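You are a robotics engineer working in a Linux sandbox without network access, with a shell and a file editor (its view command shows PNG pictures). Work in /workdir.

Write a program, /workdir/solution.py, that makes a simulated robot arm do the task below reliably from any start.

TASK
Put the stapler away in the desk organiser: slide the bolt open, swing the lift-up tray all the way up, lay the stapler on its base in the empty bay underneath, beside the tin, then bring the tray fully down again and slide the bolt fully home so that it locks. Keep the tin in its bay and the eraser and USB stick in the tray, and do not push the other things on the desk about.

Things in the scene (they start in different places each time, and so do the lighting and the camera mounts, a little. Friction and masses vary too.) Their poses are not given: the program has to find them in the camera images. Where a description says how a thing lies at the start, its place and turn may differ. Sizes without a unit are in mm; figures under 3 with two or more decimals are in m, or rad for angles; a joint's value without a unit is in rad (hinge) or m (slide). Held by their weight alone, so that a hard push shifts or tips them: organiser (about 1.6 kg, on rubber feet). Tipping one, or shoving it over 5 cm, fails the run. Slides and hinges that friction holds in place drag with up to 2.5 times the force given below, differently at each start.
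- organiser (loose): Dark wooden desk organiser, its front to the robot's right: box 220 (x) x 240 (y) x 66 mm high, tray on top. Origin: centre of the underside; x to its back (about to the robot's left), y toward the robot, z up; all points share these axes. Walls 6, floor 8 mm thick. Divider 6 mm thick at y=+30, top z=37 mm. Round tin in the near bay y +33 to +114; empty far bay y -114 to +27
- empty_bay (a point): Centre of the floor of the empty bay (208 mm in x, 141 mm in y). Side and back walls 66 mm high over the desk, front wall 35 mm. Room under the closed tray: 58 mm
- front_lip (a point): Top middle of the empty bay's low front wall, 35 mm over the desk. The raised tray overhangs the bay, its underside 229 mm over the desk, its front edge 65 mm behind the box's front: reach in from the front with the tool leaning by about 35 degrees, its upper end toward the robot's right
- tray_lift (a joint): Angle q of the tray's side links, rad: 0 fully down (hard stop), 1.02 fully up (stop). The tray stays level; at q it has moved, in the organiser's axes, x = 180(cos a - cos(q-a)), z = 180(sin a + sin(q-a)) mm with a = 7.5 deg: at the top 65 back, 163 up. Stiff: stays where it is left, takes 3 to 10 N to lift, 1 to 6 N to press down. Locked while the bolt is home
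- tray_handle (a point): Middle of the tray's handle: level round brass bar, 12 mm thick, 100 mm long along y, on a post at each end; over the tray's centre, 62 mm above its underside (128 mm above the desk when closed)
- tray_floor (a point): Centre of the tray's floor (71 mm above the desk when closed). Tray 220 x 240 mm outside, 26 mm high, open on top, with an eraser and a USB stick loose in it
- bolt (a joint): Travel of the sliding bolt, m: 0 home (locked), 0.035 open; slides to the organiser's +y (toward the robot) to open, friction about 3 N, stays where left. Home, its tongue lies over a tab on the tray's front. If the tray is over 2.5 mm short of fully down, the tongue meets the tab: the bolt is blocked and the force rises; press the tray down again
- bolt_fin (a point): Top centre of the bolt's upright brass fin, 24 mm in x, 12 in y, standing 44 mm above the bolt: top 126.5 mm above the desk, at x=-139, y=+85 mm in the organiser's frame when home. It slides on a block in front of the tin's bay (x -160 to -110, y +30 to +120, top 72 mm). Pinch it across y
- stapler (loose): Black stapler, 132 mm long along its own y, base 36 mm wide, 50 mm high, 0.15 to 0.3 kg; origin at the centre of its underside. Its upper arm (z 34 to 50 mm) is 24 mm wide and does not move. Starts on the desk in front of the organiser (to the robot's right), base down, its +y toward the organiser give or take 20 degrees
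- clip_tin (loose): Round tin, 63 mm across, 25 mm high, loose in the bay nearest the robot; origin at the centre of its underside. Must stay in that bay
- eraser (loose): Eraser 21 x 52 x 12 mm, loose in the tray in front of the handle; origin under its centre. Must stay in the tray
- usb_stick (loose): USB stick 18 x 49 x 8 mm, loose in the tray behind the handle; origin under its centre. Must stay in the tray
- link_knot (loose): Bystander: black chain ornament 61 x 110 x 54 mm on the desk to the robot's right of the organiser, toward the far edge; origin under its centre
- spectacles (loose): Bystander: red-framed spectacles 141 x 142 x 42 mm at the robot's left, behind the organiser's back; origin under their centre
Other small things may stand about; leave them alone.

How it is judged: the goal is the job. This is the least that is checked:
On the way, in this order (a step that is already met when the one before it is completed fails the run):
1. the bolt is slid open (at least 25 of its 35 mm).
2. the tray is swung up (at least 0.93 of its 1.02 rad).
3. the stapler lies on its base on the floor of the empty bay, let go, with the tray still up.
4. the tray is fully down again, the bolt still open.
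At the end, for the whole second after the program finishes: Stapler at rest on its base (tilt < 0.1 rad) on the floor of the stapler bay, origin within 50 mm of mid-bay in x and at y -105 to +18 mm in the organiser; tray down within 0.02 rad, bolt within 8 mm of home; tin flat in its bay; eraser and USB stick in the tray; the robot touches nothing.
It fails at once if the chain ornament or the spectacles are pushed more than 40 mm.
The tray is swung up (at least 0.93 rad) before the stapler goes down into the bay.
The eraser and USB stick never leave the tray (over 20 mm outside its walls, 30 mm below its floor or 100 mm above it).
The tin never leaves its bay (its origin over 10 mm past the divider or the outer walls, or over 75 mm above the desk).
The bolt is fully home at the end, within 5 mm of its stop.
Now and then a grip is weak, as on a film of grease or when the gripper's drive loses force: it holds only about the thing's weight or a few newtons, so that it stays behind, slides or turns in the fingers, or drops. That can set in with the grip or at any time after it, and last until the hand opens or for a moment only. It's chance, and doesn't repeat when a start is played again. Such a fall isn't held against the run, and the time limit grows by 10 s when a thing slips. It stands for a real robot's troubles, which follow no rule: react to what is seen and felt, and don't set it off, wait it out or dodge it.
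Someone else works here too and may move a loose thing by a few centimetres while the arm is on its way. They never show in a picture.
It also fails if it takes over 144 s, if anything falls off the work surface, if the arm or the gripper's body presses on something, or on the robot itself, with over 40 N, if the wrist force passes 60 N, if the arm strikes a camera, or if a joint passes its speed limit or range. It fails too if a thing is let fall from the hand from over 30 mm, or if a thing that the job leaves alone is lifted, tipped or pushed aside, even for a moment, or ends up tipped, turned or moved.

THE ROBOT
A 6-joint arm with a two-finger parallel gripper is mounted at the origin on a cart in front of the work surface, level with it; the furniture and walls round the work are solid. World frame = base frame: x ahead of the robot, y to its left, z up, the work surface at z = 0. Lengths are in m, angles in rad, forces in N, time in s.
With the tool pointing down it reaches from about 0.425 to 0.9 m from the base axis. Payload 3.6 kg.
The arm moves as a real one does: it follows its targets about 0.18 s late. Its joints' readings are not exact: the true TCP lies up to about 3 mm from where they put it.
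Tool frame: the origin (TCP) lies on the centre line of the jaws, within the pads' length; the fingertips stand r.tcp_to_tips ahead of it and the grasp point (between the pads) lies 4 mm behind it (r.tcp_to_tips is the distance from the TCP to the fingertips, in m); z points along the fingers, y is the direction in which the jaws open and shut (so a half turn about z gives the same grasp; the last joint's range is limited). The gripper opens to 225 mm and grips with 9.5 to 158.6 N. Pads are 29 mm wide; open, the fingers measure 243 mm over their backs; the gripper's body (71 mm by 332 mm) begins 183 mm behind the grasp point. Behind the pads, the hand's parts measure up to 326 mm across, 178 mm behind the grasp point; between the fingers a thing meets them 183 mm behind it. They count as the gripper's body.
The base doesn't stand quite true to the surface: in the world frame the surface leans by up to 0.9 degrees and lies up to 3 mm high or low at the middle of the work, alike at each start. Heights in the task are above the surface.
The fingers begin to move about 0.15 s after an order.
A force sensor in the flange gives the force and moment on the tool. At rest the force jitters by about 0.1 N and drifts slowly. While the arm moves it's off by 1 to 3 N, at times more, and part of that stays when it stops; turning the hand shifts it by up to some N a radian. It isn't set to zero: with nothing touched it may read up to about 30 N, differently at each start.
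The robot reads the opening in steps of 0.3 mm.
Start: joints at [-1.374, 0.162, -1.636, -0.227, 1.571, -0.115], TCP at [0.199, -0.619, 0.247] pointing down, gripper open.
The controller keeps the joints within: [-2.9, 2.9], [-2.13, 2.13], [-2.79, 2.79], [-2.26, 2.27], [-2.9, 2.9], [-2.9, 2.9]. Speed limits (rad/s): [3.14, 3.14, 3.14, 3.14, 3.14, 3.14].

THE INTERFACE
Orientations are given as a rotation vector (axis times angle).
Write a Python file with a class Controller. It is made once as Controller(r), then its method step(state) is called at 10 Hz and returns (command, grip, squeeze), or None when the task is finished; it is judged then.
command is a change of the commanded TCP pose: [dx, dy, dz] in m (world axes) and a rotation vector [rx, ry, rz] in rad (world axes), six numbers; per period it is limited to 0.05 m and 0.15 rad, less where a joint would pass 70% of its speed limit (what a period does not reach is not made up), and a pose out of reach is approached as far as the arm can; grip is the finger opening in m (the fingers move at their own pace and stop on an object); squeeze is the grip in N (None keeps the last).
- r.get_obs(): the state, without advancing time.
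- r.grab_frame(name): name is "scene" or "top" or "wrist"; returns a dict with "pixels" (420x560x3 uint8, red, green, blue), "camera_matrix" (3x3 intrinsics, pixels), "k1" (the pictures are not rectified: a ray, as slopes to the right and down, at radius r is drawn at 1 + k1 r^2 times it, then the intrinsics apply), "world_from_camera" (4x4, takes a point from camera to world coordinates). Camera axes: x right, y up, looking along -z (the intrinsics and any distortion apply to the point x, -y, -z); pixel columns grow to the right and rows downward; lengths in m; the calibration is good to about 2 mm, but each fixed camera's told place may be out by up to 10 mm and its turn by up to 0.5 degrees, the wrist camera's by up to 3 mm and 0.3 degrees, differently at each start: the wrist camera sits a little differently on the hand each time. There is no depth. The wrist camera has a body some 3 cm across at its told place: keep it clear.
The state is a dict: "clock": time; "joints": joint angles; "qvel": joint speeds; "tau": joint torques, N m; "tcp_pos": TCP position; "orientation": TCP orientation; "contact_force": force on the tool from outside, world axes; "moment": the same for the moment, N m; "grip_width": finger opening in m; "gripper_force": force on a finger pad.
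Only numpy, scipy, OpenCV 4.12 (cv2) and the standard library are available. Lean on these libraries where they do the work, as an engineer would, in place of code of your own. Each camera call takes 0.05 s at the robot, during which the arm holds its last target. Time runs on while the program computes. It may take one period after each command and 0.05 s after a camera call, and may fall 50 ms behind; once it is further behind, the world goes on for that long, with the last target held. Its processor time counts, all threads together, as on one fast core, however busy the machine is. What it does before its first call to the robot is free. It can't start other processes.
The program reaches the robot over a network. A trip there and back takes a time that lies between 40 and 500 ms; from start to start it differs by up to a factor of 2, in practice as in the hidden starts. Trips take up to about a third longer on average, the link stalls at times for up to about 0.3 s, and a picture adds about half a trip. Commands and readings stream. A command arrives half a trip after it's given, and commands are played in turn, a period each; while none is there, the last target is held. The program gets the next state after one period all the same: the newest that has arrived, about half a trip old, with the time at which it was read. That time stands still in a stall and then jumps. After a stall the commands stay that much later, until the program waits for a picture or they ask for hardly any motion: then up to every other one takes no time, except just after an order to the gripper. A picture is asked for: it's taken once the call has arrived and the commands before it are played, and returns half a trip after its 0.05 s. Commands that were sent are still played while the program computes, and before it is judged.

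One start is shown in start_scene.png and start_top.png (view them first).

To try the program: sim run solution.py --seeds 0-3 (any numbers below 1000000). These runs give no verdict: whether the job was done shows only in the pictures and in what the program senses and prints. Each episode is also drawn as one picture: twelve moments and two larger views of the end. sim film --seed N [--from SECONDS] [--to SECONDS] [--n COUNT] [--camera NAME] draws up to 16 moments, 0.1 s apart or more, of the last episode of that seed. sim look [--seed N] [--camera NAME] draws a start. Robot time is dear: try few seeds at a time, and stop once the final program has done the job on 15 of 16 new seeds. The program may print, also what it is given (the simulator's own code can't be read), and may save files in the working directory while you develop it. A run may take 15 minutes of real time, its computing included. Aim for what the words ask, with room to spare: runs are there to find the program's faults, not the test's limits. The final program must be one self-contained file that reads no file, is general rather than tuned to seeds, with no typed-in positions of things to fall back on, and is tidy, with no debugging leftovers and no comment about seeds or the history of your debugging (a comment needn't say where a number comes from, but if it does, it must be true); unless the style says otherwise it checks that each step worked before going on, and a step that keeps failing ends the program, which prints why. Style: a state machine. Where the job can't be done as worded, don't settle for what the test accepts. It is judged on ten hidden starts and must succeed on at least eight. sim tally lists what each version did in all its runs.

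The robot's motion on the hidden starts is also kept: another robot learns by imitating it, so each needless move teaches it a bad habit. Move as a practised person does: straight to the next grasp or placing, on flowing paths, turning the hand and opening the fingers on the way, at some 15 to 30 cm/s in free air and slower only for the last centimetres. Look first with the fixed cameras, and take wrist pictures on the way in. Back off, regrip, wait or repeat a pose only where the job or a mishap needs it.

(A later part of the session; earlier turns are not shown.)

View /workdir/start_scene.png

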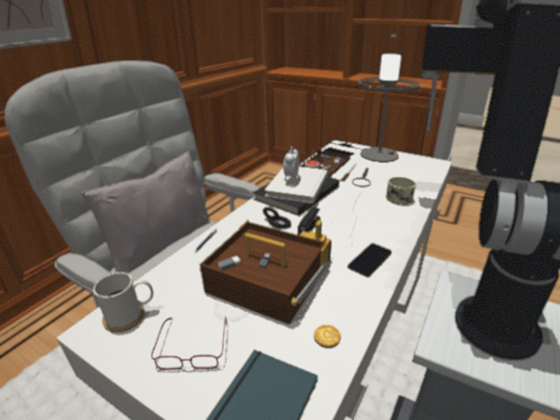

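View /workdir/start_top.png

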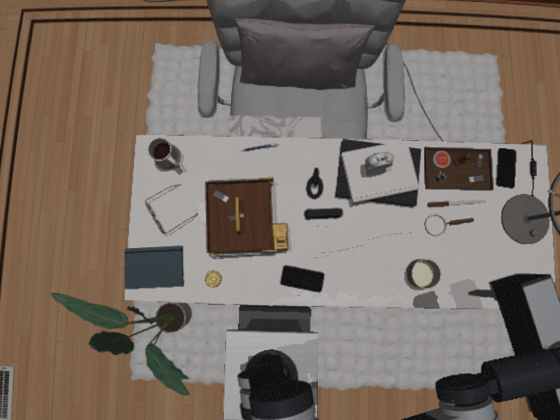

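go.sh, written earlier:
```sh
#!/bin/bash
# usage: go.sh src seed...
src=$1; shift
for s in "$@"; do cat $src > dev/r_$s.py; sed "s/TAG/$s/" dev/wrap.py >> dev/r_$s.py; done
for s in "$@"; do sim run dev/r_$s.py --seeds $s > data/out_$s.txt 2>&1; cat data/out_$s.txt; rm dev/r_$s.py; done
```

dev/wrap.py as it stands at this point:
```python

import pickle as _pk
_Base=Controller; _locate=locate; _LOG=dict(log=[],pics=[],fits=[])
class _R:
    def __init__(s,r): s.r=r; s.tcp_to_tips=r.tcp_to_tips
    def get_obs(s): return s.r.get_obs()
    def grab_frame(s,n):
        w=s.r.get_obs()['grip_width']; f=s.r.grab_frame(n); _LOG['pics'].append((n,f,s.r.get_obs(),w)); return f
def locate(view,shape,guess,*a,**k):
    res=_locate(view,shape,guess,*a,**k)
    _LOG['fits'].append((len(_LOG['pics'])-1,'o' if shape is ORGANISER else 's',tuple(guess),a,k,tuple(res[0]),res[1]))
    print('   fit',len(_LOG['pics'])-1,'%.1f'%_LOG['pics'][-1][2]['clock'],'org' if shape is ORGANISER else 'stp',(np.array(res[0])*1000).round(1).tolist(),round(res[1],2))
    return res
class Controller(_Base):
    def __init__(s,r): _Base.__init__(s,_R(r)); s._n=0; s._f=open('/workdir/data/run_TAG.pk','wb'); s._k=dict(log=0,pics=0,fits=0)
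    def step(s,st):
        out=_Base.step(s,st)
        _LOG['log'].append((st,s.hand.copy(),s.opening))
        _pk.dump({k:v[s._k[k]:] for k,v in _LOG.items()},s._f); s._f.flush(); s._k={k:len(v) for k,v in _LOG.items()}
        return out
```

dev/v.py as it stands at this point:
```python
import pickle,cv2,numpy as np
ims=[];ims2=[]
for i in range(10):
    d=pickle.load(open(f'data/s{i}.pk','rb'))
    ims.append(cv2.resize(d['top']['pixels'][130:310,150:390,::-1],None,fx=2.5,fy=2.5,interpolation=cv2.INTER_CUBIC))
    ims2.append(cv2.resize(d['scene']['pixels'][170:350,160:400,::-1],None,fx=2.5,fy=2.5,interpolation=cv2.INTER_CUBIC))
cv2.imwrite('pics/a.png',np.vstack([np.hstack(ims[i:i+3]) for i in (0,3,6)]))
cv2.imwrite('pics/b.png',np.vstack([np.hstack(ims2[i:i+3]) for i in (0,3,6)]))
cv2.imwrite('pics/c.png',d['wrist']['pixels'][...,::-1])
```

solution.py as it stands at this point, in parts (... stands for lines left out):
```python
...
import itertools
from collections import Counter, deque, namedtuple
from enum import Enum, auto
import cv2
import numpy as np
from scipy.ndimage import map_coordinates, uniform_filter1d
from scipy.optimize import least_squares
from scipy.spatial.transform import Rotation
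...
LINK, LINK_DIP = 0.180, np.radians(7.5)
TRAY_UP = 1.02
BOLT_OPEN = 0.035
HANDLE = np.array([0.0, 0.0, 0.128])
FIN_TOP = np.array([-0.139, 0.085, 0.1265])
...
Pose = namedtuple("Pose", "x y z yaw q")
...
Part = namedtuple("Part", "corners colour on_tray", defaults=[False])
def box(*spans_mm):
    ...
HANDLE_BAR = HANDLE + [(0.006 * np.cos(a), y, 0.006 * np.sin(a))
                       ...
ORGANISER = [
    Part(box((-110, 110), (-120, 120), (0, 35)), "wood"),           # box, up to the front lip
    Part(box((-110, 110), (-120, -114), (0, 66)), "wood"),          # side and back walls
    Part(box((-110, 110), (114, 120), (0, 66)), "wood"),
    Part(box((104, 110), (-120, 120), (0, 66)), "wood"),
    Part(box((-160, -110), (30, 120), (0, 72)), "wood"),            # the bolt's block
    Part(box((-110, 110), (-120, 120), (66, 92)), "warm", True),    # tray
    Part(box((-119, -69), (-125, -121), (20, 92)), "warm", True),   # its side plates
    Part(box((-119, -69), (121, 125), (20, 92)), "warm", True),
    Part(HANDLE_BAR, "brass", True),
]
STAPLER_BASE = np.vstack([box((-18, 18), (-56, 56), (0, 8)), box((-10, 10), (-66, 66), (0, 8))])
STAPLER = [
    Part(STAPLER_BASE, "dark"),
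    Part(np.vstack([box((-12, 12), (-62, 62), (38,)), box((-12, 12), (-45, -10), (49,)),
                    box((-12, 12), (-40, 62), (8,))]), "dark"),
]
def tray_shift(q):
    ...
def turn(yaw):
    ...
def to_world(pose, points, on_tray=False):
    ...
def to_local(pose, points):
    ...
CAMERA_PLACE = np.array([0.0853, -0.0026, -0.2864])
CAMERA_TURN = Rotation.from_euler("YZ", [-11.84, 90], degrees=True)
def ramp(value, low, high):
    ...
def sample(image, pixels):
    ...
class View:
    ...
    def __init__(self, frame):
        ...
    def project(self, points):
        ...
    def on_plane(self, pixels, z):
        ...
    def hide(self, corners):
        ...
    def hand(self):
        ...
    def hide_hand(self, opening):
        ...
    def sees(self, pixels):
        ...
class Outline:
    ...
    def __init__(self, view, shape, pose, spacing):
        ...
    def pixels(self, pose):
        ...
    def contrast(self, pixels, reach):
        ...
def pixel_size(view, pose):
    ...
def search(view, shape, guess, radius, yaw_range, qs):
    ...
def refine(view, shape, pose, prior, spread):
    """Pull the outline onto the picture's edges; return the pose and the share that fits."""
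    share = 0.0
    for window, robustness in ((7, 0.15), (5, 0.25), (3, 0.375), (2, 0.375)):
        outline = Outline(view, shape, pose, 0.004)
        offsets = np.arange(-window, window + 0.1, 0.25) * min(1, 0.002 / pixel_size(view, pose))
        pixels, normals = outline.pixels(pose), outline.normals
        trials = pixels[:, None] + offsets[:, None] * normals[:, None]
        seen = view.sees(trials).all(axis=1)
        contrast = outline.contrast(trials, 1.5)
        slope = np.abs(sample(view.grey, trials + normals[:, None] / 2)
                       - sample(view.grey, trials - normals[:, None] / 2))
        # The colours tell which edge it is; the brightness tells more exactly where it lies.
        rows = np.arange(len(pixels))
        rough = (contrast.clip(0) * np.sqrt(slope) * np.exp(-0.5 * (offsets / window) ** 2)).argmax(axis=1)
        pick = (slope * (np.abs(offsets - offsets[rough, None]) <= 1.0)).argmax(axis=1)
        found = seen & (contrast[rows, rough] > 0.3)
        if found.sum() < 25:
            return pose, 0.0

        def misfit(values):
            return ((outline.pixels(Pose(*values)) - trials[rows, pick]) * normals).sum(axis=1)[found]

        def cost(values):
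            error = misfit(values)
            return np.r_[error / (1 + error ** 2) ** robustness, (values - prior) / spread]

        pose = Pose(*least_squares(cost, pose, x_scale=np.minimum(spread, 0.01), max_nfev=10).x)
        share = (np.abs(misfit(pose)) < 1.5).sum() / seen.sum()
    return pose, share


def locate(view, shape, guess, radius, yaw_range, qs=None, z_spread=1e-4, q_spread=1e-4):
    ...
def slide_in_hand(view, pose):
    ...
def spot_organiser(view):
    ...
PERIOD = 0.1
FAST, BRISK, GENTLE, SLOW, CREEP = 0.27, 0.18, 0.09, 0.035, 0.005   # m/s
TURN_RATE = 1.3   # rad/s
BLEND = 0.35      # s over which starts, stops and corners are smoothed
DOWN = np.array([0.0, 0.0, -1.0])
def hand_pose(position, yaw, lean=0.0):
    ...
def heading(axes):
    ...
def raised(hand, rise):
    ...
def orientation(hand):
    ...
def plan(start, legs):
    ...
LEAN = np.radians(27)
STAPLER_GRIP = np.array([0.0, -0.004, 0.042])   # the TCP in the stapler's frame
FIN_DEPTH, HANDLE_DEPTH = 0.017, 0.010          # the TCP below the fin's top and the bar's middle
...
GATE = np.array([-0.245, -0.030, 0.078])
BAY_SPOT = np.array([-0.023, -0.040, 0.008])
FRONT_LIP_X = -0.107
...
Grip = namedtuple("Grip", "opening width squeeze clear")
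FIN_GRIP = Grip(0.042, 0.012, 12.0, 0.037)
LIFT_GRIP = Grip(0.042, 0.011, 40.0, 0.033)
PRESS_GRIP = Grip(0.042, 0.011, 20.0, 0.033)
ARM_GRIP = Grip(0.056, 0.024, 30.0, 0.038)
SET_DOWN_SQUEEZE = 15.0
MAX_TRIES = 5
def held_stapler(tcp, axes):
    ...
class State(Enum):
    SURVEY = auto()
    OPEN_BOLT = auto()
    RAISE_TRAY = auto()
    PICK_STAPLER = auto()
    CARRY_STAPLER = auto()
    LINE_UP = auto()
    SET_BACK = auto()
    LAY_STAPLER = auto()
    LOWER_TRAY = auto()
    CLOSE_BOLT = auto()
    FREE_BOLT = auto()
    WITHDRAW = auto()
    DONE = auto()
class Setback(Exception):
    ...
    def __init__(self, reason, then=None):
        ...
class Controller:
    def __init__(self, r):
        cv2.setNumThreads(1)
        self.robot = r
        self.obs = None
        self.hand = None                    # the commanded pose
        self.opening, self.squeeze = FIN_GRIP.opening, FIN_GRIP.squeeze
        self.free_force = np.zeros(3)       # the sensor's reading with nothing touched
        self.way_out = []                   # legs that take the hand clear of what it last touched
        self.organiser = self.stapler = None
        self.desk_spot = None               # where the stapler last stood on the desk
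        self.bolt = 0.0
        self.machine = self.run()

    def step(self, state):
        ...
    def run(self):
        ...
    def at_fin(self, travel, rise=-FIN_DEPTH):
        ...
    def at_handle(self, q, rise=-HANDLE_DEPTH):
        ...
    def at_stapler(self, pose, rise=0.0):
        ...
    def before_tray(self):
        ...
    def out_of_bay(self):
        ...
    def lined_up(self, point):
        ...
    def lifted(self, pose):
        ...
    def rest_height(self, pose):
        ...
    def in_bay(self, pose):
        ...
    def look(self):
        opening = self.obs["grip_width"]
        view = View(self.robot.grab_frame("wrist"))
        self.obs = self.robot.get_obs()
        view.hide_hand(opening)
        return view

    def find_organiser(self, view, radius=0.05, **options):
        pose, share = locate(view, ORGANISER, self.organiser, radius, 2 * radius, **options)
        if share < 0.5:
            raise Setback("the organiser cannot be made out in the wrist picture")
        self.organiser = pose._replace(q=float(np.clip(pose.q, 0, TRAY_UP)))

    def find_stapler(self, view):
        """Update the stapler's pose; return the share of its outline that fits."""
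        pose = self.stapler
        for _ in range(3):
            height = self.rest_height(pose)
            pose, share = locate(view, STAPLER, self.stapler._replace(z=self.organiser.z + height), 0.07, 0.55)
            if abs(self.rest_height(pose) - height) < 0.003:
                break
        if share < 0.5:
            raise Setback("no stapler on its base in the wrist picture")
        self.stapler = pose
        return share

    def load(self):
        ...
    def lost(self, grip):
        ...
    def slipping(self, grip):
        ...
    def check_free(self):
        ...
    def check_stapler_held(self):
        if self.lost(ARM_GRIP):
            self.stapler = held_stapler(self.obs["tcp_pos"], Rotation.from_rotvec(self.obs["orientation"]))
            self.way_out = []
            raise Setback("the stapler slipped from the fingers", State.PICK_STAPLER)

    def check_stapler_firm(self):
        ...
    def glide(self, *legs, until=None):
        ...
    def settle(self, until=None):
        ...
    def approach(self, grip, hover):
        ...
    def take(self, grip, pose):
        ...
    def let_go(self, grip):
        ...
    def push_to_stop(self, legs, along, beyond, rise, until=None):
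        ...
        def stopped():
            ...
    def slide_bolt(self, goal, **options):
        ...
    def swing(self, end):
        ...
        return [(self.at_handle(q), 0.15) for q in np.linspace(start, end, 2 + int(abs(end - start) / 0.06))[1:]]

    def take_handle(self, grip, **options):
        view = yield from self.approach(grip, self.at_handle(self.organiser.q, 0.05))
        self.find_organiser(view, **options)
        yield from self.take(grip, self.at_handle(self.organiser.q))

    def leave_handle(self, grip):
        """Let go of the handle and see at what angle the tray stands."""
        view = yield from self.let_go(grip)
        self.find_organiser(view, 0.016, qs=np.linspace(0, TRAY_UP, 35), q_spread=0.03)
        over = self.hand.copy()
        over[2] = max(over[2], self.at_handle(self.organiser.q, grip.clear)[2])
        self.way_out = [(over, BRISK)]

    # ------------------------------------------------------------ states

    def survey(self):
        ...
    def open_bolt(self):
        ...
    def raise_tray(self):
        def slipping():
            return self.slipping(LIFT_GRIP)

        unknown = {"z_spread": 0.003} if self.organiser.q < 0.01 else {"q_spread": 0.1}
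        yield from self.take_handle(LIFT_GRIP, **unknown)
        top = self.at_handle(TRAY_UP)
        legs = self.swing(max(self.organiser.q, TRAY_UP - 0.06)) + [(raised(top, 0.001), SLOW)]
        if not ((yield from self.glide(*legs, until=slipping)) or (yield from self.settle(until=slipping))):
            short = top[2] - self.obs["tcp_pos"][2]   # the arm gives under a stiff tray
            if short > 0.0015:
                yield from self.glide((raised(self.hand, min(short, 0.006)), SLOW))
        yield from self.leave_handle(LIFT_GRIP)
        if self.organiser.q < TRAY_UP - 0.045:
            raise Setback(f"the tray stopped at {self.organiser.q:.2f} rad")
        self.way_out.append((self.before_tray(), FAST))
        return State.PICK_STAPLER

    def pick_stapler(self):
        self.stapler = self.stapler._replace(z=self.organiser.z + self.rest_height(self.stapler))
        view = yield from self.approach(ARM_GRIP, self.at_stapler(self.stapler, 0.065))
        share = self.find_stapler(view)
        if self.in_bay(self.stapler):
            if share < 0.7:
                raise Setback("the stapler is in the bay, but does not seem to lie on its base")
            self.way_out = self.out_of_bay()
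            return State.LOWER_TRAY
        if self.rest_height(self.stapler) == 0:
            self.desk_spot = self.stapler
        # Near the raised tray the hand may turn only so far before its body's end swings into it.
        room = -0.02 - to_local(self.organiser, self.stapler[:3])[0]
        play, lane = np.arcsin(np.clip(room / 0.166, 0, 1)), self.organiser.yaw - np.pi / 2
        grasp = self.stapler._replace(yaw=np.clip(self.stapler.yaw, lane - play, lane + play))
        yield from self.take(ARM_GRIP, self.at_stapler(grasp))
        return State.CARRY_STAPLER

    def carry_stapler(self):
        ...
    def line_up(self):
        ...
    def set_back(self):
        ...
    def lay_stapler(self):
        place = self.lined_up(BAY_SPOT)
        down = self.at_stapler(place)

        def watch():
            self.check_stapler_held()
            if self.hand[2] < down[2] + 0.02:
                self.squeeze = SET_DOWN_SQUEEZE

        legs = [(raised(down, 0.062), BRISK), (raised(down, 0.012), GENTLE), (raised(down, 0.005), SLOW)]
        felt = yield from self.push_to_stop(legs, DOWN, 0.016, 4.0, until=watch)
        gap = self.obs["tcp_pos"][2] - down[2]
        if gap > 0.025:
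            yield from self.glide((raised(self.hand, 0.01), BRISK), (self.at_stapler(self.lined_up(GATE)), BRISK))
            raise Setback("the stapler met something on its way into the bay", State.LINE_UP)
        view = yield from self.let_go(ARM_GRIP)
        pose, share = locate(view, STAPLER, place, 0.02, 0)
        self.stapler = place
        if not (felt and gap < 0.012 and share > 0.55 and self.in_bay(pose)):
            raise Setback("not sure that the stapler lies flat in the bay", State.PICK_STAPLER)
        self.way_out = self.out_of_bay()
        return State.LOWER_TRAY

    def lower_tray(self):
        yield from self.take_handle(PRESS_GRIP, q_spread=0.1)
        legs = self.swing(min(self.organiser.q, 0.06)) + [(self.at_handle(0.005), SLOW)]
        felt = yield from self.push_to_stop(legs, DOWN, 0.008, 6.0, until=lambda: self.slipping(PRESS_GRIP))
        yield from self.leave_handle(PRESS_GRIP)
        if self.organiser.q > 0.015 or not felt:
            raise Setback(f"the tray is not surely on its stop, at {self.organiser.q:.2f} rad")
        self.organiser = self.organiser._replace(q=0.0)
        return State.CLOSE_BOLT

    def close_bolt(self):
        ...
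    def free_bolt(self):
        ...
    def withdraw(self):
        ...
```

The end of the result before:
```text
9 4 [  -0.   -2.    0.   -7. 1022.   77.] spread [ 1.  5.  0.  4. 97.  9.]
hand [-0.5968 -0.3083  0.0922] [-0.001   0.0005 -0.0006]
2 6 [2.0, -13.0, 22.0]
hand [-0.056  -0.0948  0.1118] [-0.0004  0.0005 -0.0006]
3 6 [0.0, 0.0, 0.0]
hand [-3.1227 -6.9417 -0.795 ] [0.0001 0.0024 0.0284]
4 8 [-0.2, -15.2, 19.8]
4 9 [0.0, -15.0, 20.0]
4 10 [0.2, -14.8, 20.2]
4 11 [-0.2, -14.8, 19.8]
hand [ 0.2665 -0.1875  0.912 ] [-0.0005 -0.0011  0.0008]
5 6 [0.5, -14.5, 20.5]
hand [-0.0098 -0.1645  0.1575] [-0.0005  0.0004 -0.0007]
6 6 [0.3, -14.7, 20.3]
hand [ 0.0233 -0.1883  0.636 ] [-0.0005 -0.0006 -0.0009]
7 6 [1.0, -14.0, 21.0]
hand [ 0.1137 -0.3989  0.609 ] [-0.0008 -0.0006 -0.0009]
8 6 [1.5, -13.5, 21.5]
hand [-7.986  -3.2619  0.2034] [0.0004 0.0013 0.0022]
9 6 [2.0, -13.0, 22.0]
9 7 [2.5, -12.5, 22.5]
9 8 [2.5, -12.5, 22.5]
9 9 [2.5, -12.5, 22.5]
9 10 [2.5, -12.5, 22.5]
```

```bash
cd /workdir; python3 - <<'E'
s=open('dev/p2.py').read()
s=s.replace('''    def leave_handle(self, grip):
        """Let go of the handle and see at what angle the tray stands."""
        view = yield from self.let_go(grip)
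        self.find_organiser(view, 0.016, qs=np.linspace(0, TRAY_UP, 35), q_spread=0.03)
''','''    def leave_handle(self, grip, goal):
        """Let go of the handle and see whether the tray stands at the goal's angle, or else at which."""
        view = yield from self.let_go(grip)
        _, share = locate(view, ORGANISER, self.organiser, 0.016, 0, qs=[goal], q_spread=0.03)
        qs = [goal] if share > 0.62 else np.linspace(0, TRAY_UP, 35)
        self.find_organiser(view, 0.016, qs=qs, q_spread=0.03)
''').replace("leave_handle(LIFT_GRIP)","leave_handle(LIFT_GRIP, TRAY_UP)").replace("leave_handle(PRESS_GRIP)","leave_handle(PRESS_GRIP, 0.0)")
s=s.replace('''        _, share = locate(view, ORGANISER, self.organiser, 0.016, 0, qs=[goal], q_spread=0.03)
        qs = [goal] if share > 0.62 else np.linspace(0, TRAY_UP, 35)
        self.find_organiser(view, 0.016, qs=qs, q_spread=0.03)
''','''        try:
            self.find_organiser(view, 0.016, least_share=0.62, qs=[goal], q_spread=0.03)
        except Setback:
            self.find_organiser(view, 0.016, qs=np.linspace(0, TRAY_UP, 35), q_spread=0.03)
''')
s=s.replace("def find_organiser(self, view, radius=0.05, **options):","def find_organiser(self, view, radius=0.05, least_share=0.5, **options):").replace('''        if share < 0.5:
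            raise Setback("the organiser''','''        if share < least_share:
            raise Setback("the organiser''')
open('dev/p2.py','w').write(s)
s=open('dev/wrap.py').read()
s=s.replace("        _LOG['log'].append",'''        if out is not None and s.organiser is not None:
            fr=s.machine.gi_yieldfrom; name=fr.gi_code.co_name if fr else ''; x,y,z=to_local(s.organiser,s.hand[:3])
            if _INJ and s.opening==0 and name==_INJ[0][0] and eval(_INJ[0][1]): print('INJECT',_INJ.pop(0),round(st['clock'],1)); s._n=4
            if s._n: s._n-=1; out=(out[0],max(out[1],.036),out[2])
        _LOG['log'].append''')
s=s.replace("class _R:","_INJ=[INJECTIONS]\nclass _R:")
open('dev/wrap.py','w').write(s)
s=open('dev/go.sh').read()
s=s.replace('sed "s/TAG/$s/"','sed "s/TAG/$s/;s/INJECTIONS/$INJ/"')
open('dev/go.sh','w').write(s)
E
cat dev/p1.py dev/p2.py > solution.py
INJ="('raise_tray','z>.19'),('lay_stapler','x>-.11'),('lower_tray','z<.22')" dev/go.sh solution.py 4
INJ="('open_bolt','y>.1'),('carry_stapler','y<.12'),('lay_stapler','x>-.05')" dev/go.sh solution.py 9
python3 -c "
exec(open('dev/an.py').read()); sheet(4,scale=.8,n=5); sheet(9,scale=.8,n=5,out='pics/b.png')"
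```

View /workdir/pics/a.png

View /workdir/pics/b.png

```text
seed 4: stopped at 32.77 s: the force at the wrist passed 60 N (32.77 s, 0.79 s of it while the program computed)
  peaks (forces smoothed over 0.04 s; joint_speed as a share of its limit): {'wrist_N': 63.39, 'joint_speed': 0.34}
  printed:
       fit 0 0.6 org [553.5, -5.5, -0.0, 1398.8, -0.0] 0.98
       fit 0 0.6 stp [516.1, -317.0, -0.0, 108.0, 0.0] 1.0
       fit 1 3.9 org [558.5, -6.4, -8.0, 1421.6, -0.0] 0.86
       fit 2 9.4 org [557.1, -6.0, -8.0, 1421.0, 0.0] 0.74
       fit 3 12.2 org [560.1, -9.9, -8.3, 1415.6, 0.0] 0.82
    INJECT ('raise_tray', 'z>.19') 14.6
       fit 4 16.1 org [545.7, -23.8, -8.3, 1410.0, 1045.8] 0.26
       fit 4 16.1 org [557.0, -10.8, -8.3, 1412.1, 306.9] 0.81
    16.1 s, RAISE_TRAY: the tray stopped at 0.31 rad
       fit 5 17.7 org [556.7, -10.9, -8.3, 1414.8, 308.0] 0.8
       fit 6 22.9 org [555.8, -12.1, -8.3, 1413.2, 1026.1] 0.72
       fit 7 26.2 stp [524.6, -320.7, -8.3, 139.5, 0.0] 0.88
       fit 8 30.2 org [552.3, -3.1, -8.3, 1419.7, 1020.0] 0.91
    INJECT ('lay_stapler', 'x>-.11') 31.1
    32.5 s, LAY_STAPLER: the stapler slipped from the fingers
seed 4 drawn, picture: /workdir/pics/film_21_4.png
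1 run
seed 9: ran (29.66 s, 0.67 s of it while the program computed)
  peaks (forces smoothed over 0.04 s; joint_speed as a share of its limit): {'wrist_N': 23.83, 'joint_speed': 0.34}; upsets: ['stapler was moved 22 mm at 18.6 s']
  printed:
       fit 0 0.4 org [625.0, 78.6, -0.0, 1670.7, -0.0] 0.99
       fit 0 0.4 stp [424.0, -293.7, -0.0, 143.2, 0.0] 1.0
       fit 1 3.9 org [608.9, 75.5, -5.8, 1681.6, -0.0] 0.89
    INJECT ('open_bolt', 'y>.1') 6.4
       fit 2 8.3 org [605.7, 74.6, -5.8, 1675.0, 0.0] 0.78
       fit 3 10.7 org [610.7, 71.2, -4.8, 1675.2, 0.0] 0.84
       fit 4 15.9 org [610.4, 68.1, -4.7, 1668.7, 1026.2] 0.77
       fit 5 19.2 stp [391.4, -309.6, -4.7, 166.3, 0.0] 0.87
    INJECT ('carry_stapler', 'y<.12') 22.2
    22.7 s, CARRY_STAPLER: the grip on the stapler has gone weak
    23.3 s, SET_BACK: the stapler slipped from the fingers
       fit 6 24.5 stp [557.6, -122.0, -4.7, -430.2, 0.0] 0.0
    24.5 s, PICK_STAPLER: no stapler on its base in the wrist picture
       fit 7 25.4 stp [646.1, -163.9, -4.7, -209.8, 0.0] 0.39
    25.4 s, PICK_STAPLER: no stapler on its base in the wrist picture
       fit 8 26.3 stp [646.6, -164.2, -4.7, -218.6, 0.0] 0.31
    26.3 s, PICK_STAPLER: no stapler on its base in the wrist picture
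       fit 9 27.2 stp [647.0, -164.6, -4.7, -226.5, 0.0] 0.32
    27.2 s, PICK_STAPLER: no stapler on its base in the wrist picture
       fit 10 28.2 stp [647.0, -164.3, -4.7, -226.2, 0.0] 0.32
    28.2 s, PICK_STAPLER: no stapler on its base in the wrist picture
    Giving up: PICK_STAPLER failed 5 times.
seed 9 drawn, picture: /workdir/pics/film_22_9.png
1 run
```

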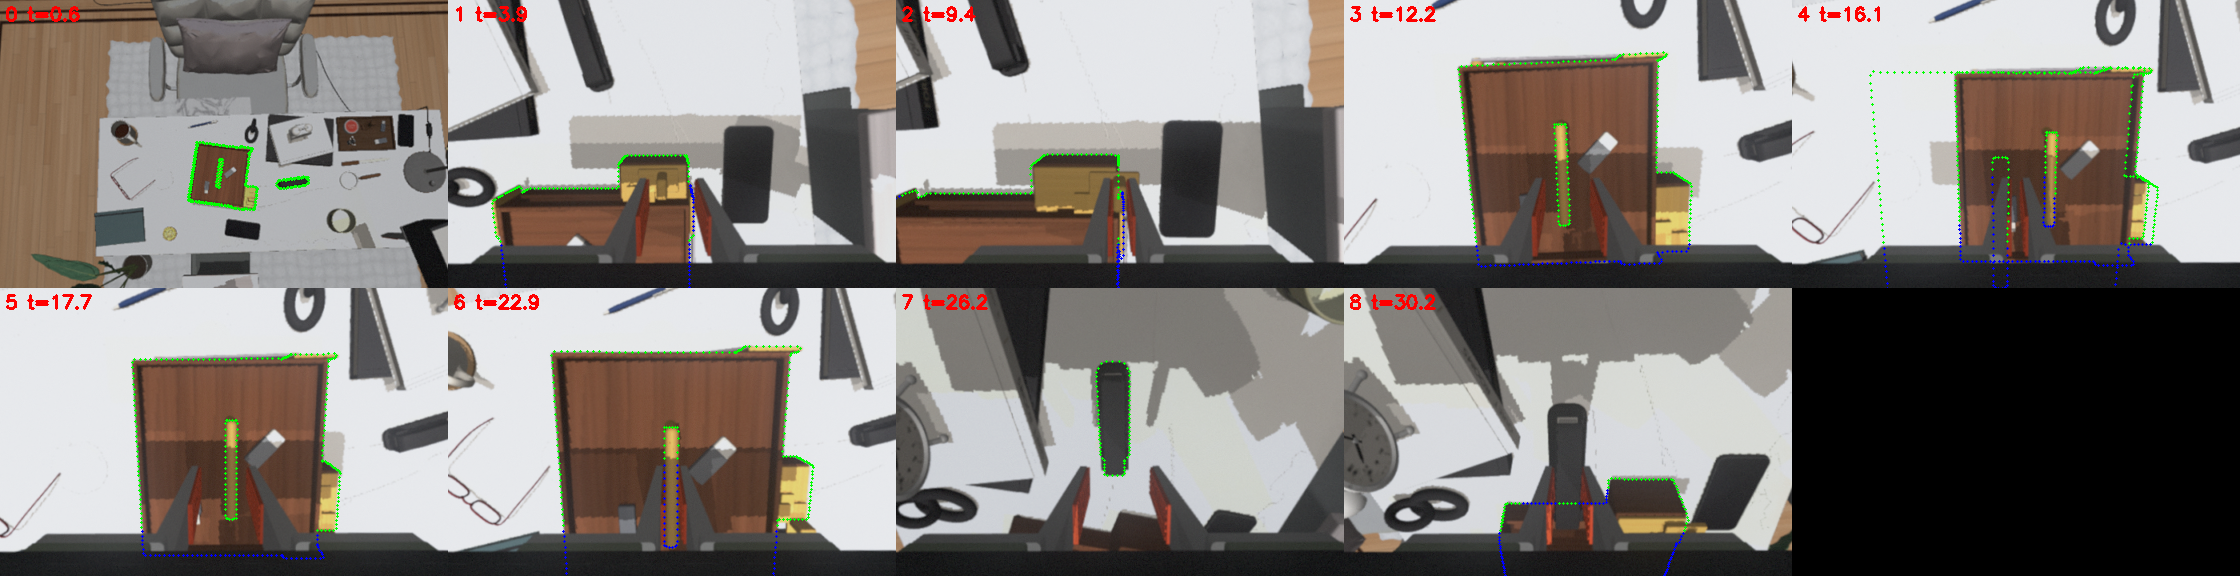

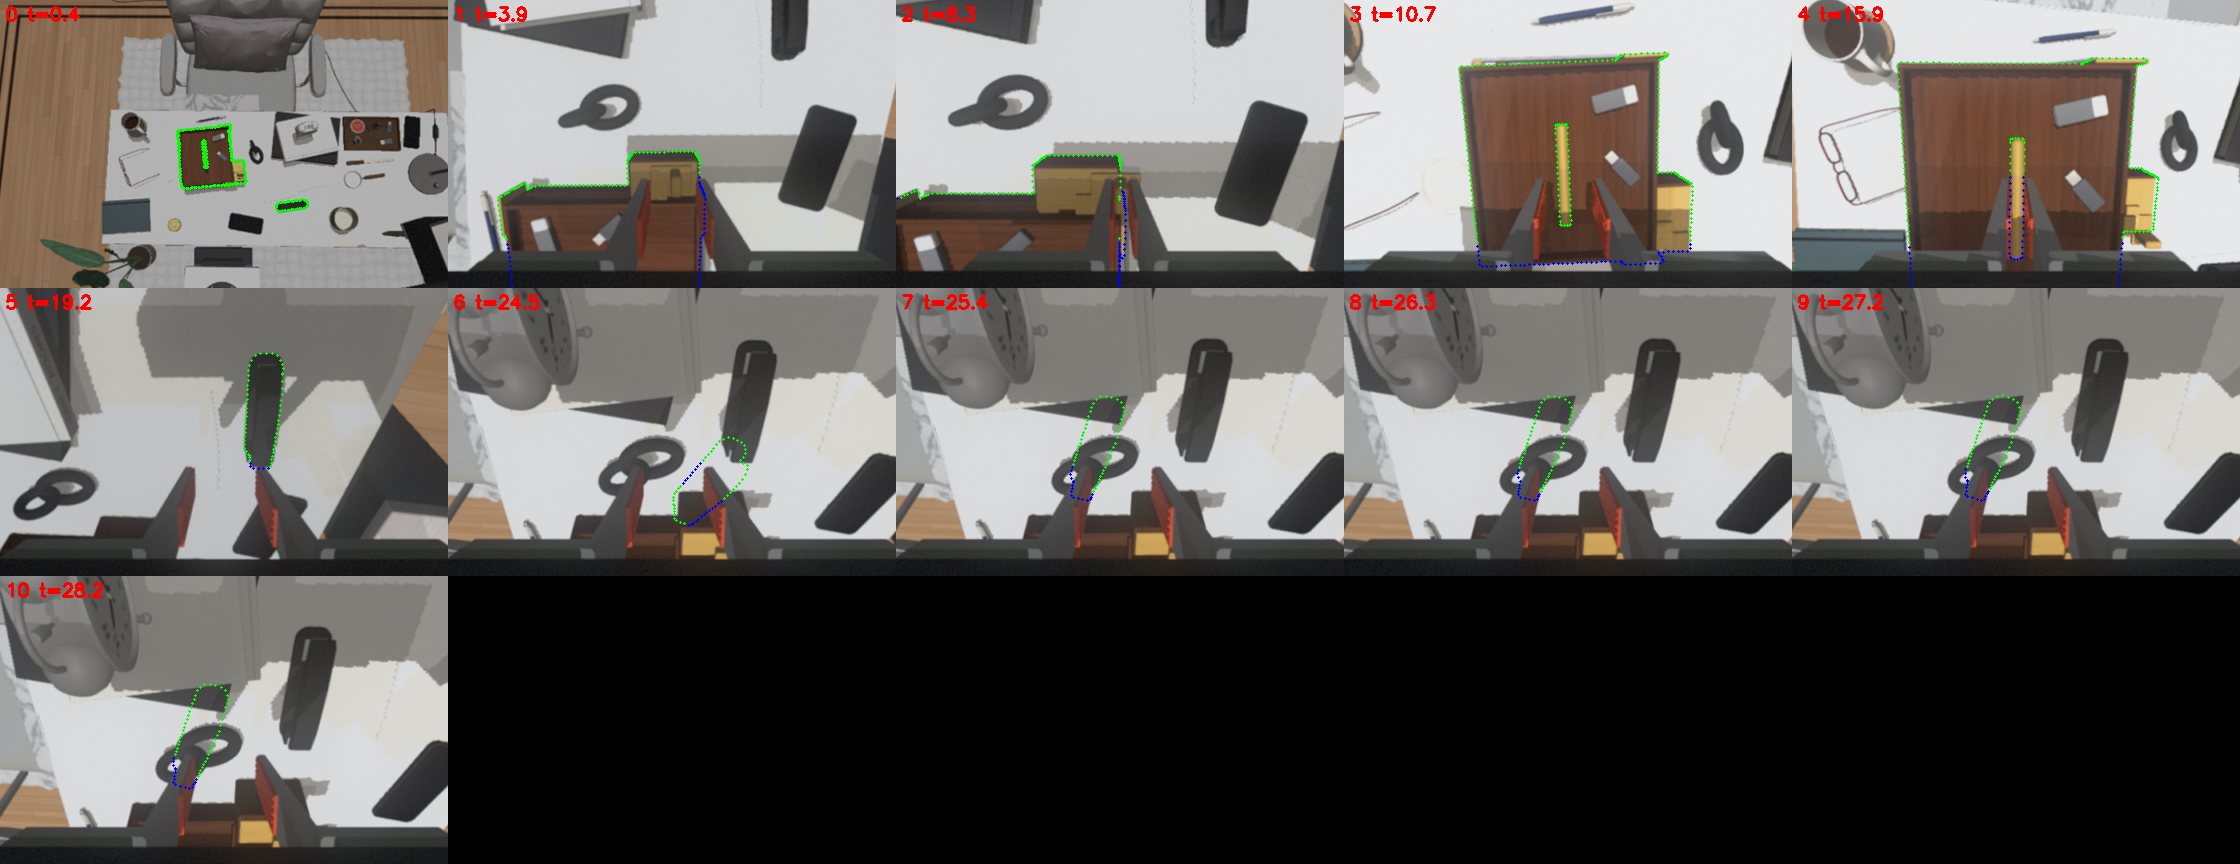

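```bash
cd /workdir; python3 - <<'E'
s=open('dev/p1.py').read()
s=s.replace("share = (np.abs(misfit(pose)) < 1.5).sum() / seen.sum()","share = (np.abs(misfit(pose)) < 1.5).sum() / max(seen.sum(), 65)   # a scrap of outline proves little")
open('dev/p1.py','w').write(s)
s=open('dev/p2.py').read()
old=s[s.index("    def find_stapler("):s.index("    def load(")]
new='''    def fit_stapler(self, view, guess, yaw_range):
        """Locate the stapler near the guess, at the height of whatever it rests on there."""
        pose = guess
        for _ in range(3):
            height = self.rest_height(pose)
            pose, share = locate(view, STAPLER, guess._replace(z=self.organiser.z + height), 0.06, yaw_range)
            if abs(self.rest_height(pose) - height) < 0.003:
                break
        return pose, share

    def find_stapler(self, view):
        """Update the stapler's pose, searching wider if need be; return the share of its outline that fits."""
        last = self.stapler
        fits = [self.fit_stapler(view, last, 0.55)]
        if fits[0][1] < 0.65:
            fits += [self.fit_stapler(view, last._replace(x=last.x + dx, y=last.y + dy), 0.9)
                     for dx, dy in itertools.product((-0.1, 0, 0.1), repeat=2)]
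        pose, share = max(fits, key=lambda fit: fit[1])
        if share < 0.5:
            raise Setback("no stapler on its base in the wrist picture")
        self.stapler = pose
        return share

'''
s=s.replace(old,new)
s=s.replace('''        if self.lost(ARM_GRIP):
            self.stapler = held_stapler(self.obs["tcp_pos"], Rotation.from_rotvec(self.obs["orientation"]))
''','''        if abs(self.obs["grip_width"] - ARM_GRIP.width) < 0.003:
            self.last_held = self.obs
        if self.lost(ARM_GRIP):
            self.stapler = held_stapler(self.last_held["tcp_pos"], Rotation.from_rotvec(self.last_held["orientation"]))
''')
s=s.replace('''        yield from self.take(ARM_GRIP, self.at_stapler(grasp))
''','''        yield from self.take(ARM_GRIP, self.at_stapler(grasp))
        self.last_held = self.obs
''')
s=s.replace('''        self.bolt = 0.0
''','''        self.last_held = None               # the latest reading with the stapler in the fingers
        self.bolt = 0.0
''')
s=s.replace('''        legs = [(raised(down, 0.062), BRISK), (raised(down, 0.012), GENTLE), (raised(down, 0.005), SLOW)]
''','''        # Slow over the last stretch, where fingers that had just lost the stapler would come down on it.
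        legs = [(raised(down, 0.062), BRISK), (raised(down, 0.025), GENTLE), (raised(down, 0.005), 0.015)]
''').replace("share > 0.55 and","share > 0.42 and")
open('dev/p2.py','w').write(s)
s=open('dev/wrap.py').read()
s=s.replace("s._n=4","s._n=3").replace("max(out[1],.036)","max(out[1],.03 if 'stapler' in name or name=='set_back' else .02)")
open('dev/wrap.py','w').write(s)
E
cat dev/p1.py dev/p2.py > solution.py
python3 - <<'E'
exec(open('/workdir/dev/an.py').read())
import time
D=load(9); c=Controller(None); c.organiser=Pose(*[f for f in D['fits'] if f[0]==4][0][5])
for i in (6,7):
    c.stapler=Pose(*[f for f in D['fits'] if f[0]==i][0][2]); t=time.process_time(); print(c.find_stapler(view(D['pics'][i])),c.stapler,time.process_time()-t)
for s in (2,3,5,6,7,8):
    D=load(s)
    for f in D['fits']:
        if f[0] in (0,5,7) and f[1]=='s': print(s,f[0],round(locate(view(D['pics'][f[0]]),STAPLER,Pose(*f[2]),*f[3])[1],2),end=' | ')
E
INJ="('lay_stapler','x>-.11'),('lower_tray','z<.22')" dev/go.sh solution.py 4
INJ="('carry_stapler','y<.12'),('lay_stapler','x>-.035'),('close_bolt','y<.11')" dev/go.sh solution.py 9
python3 -c "
exec(open('dev/an.py').read()); sheet(4,range(5,30),scale=1,n=4); sheet(9,range(5,30),scale=1,n=4,out='pics/b.png')"
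```

View /workdir/pics/a.png

View /workdir/pics/b.png

```text
0.7021276595744681 Pose(x=np.float64(0.5368379094595361), y=np.float64(-0.23831081999174633), z=np.float64(-0.0047263401537256155), yaw=np.float64(0.08345529373559779), q=np.float64(0.0)) 2.989547486
0.723404255319149 Pose(x=np.float64(0.536383679569632), y=np.float64(-0.23838989685137604), z=np.float64(-0.004724423577466126), yaw=np.float64(0.08387643616310639), q=np.float64(0.0)) 2.701849117
2 0 1.0 | 2 5 0.88 | 2 7 0.52 | 3 0 1.0 | 3 5 0.86 | 3 7 0.66 | 5 0 1.0 | 5 5 0.91 | 5 7 0.58 | 6 0 1.0 | 6 5 0.92 | 6 7 0.6 | 7 0 1.0 | 7 5 0.92 | 7 7 0.65 | 8 0 1.0 | 8 5 0.9 | 8 7 0.58 | seed 4: stopped at 27.67 s: the force at the wrist passed 60 N (27.67 s, 0.45 s of it while the program computed)
  peaks (forces smoothed over 0.04 s; joint_speed as a share of its limit): {'wrist_N': 61.5, 'joint_speed': 0.34}
  printed:
       fit 0 0.6 org [553.5, -5.5, -0.0, 1398.8, -0.0] 0.98
       fit 0 0.6 stp [516.1, -317.0, -0.0, 108.0, 0.0] 1.0
       fit 1 4.0 org [558.6, -6.4, -8.0, 1421.3, -0.0] 0.88
       fit 2 9.5 org [557.0, -6.1, -8.0, 1421.2, 0.0] 0.74
       fit 3 12.2 org [560.1, -9.9, -8.3, 1415.7, 0.0] 0.82
       fit 4 17.9 org [559.8, -11.4, -8.3, 1413.4, 1027.6] 0.7
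       fit 5 21.1 stp [524.5, -320.5, -8.3, 138.4, 0.0] 0.88
       fit 6 25.0 org [556.5, -1.3, -8.3, 1419.9, 1020.0] 0.91
    INJECT ('lay_stapler', 'x>-.11') 26.1
    27.2 s, LAY_STAPLER: the stapler slipped from the fingers
seed 4 drawn, picture: /workdir/pics/film_23_4.png
1 run
seed 9: ran (55.51 s, 0.88 s of it while the program computed)
  peaks (forces smoothed over 0.04 s; joint_speed as a share of its limit): {'wrist_N': 30.78, 'joint_speed': 0.34}; upsets: ['stapler was moved 22 mm at 18.7 s']
  printed:
       fit 0 0.4 org [625.0, 78.6, -0.0, 1670.7, -0.0] 0.99
       fit 0 0.4 stp [424.0, -293.7, -0.0, 143.2, 0.0] 1.0
       fit 1 3.9 org [608.9, 75.5, -5.8, 1681.6, -0.0] 0.89
       fit 2 8.3 org [607.3, 74.9, -5.8, 1679.3, 0.0] 0.74
       fit 3 10.7 org [612.2, 71.5, -4.8, 1680.4, 0.0] 0.85
       fit 4 16.0 org [612.0, 68.6, -4.7, 1673.3, 1025.6] 0.75
       fit 5 19.4 stp [391.4, -309.5, -4.7, 176.5, 0.0] 0.92
    INJECT ('carry_stapler', 'y<.12') 22.4
    22.9 s, CARRY_STAPLER: the grip on the stapler has gone weak
    23.4 s, SET_BACK: the stapler slipped from the fingers
       fit 6 24.4 stp [537.5, -238.6, -4.7, 92.4, 0.0] 0.8
       fit 7 28.4 org [605.3, 74.9, -4.7, 1685.8, 1020.0] 0.86
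    INJECT ('lay_stapler', 'x>-.035') 29.9
    30.9 s, LAY_STAPLER: the stapler slipped from the fingers
       fit 8 32.0 stp [649.5, 55.0, 3.3, 109.4, 0.0] 0.96
       fit 9 34.6 org [611.8, 71.4, -4.7, 1679.2, 1014.8] 0.87
       fit 10 39.6 org [611.8, 69.3, -4.7, 1673.3, -6.6] 0.87
       fit 11 42.0 org [606.8, 71.6, -4.8, 1671.9, -0.0] 0.76
    INJECT ('close_bolt', 'y<.11') 44.3
       fit 12 46.8 org [616.0, 74.1, -4.8, 1680.7, 0.0] 0.91
    46.8 s, CLOSE_BOLT: the bolt stopped 7 mm from home
       fit 13 48.1 org [615.3, 73.7, -4.8, 1684.1, 0.0] 0.91
       fit 14 52.2 org [615.3, 73.5, -4.8, 1683.5, 0.0] 0.98
    The stapler is put away and the organiser is locked.
seed 9 drawn, picture: /workdir/pics/film_24_9.png
1 run
```

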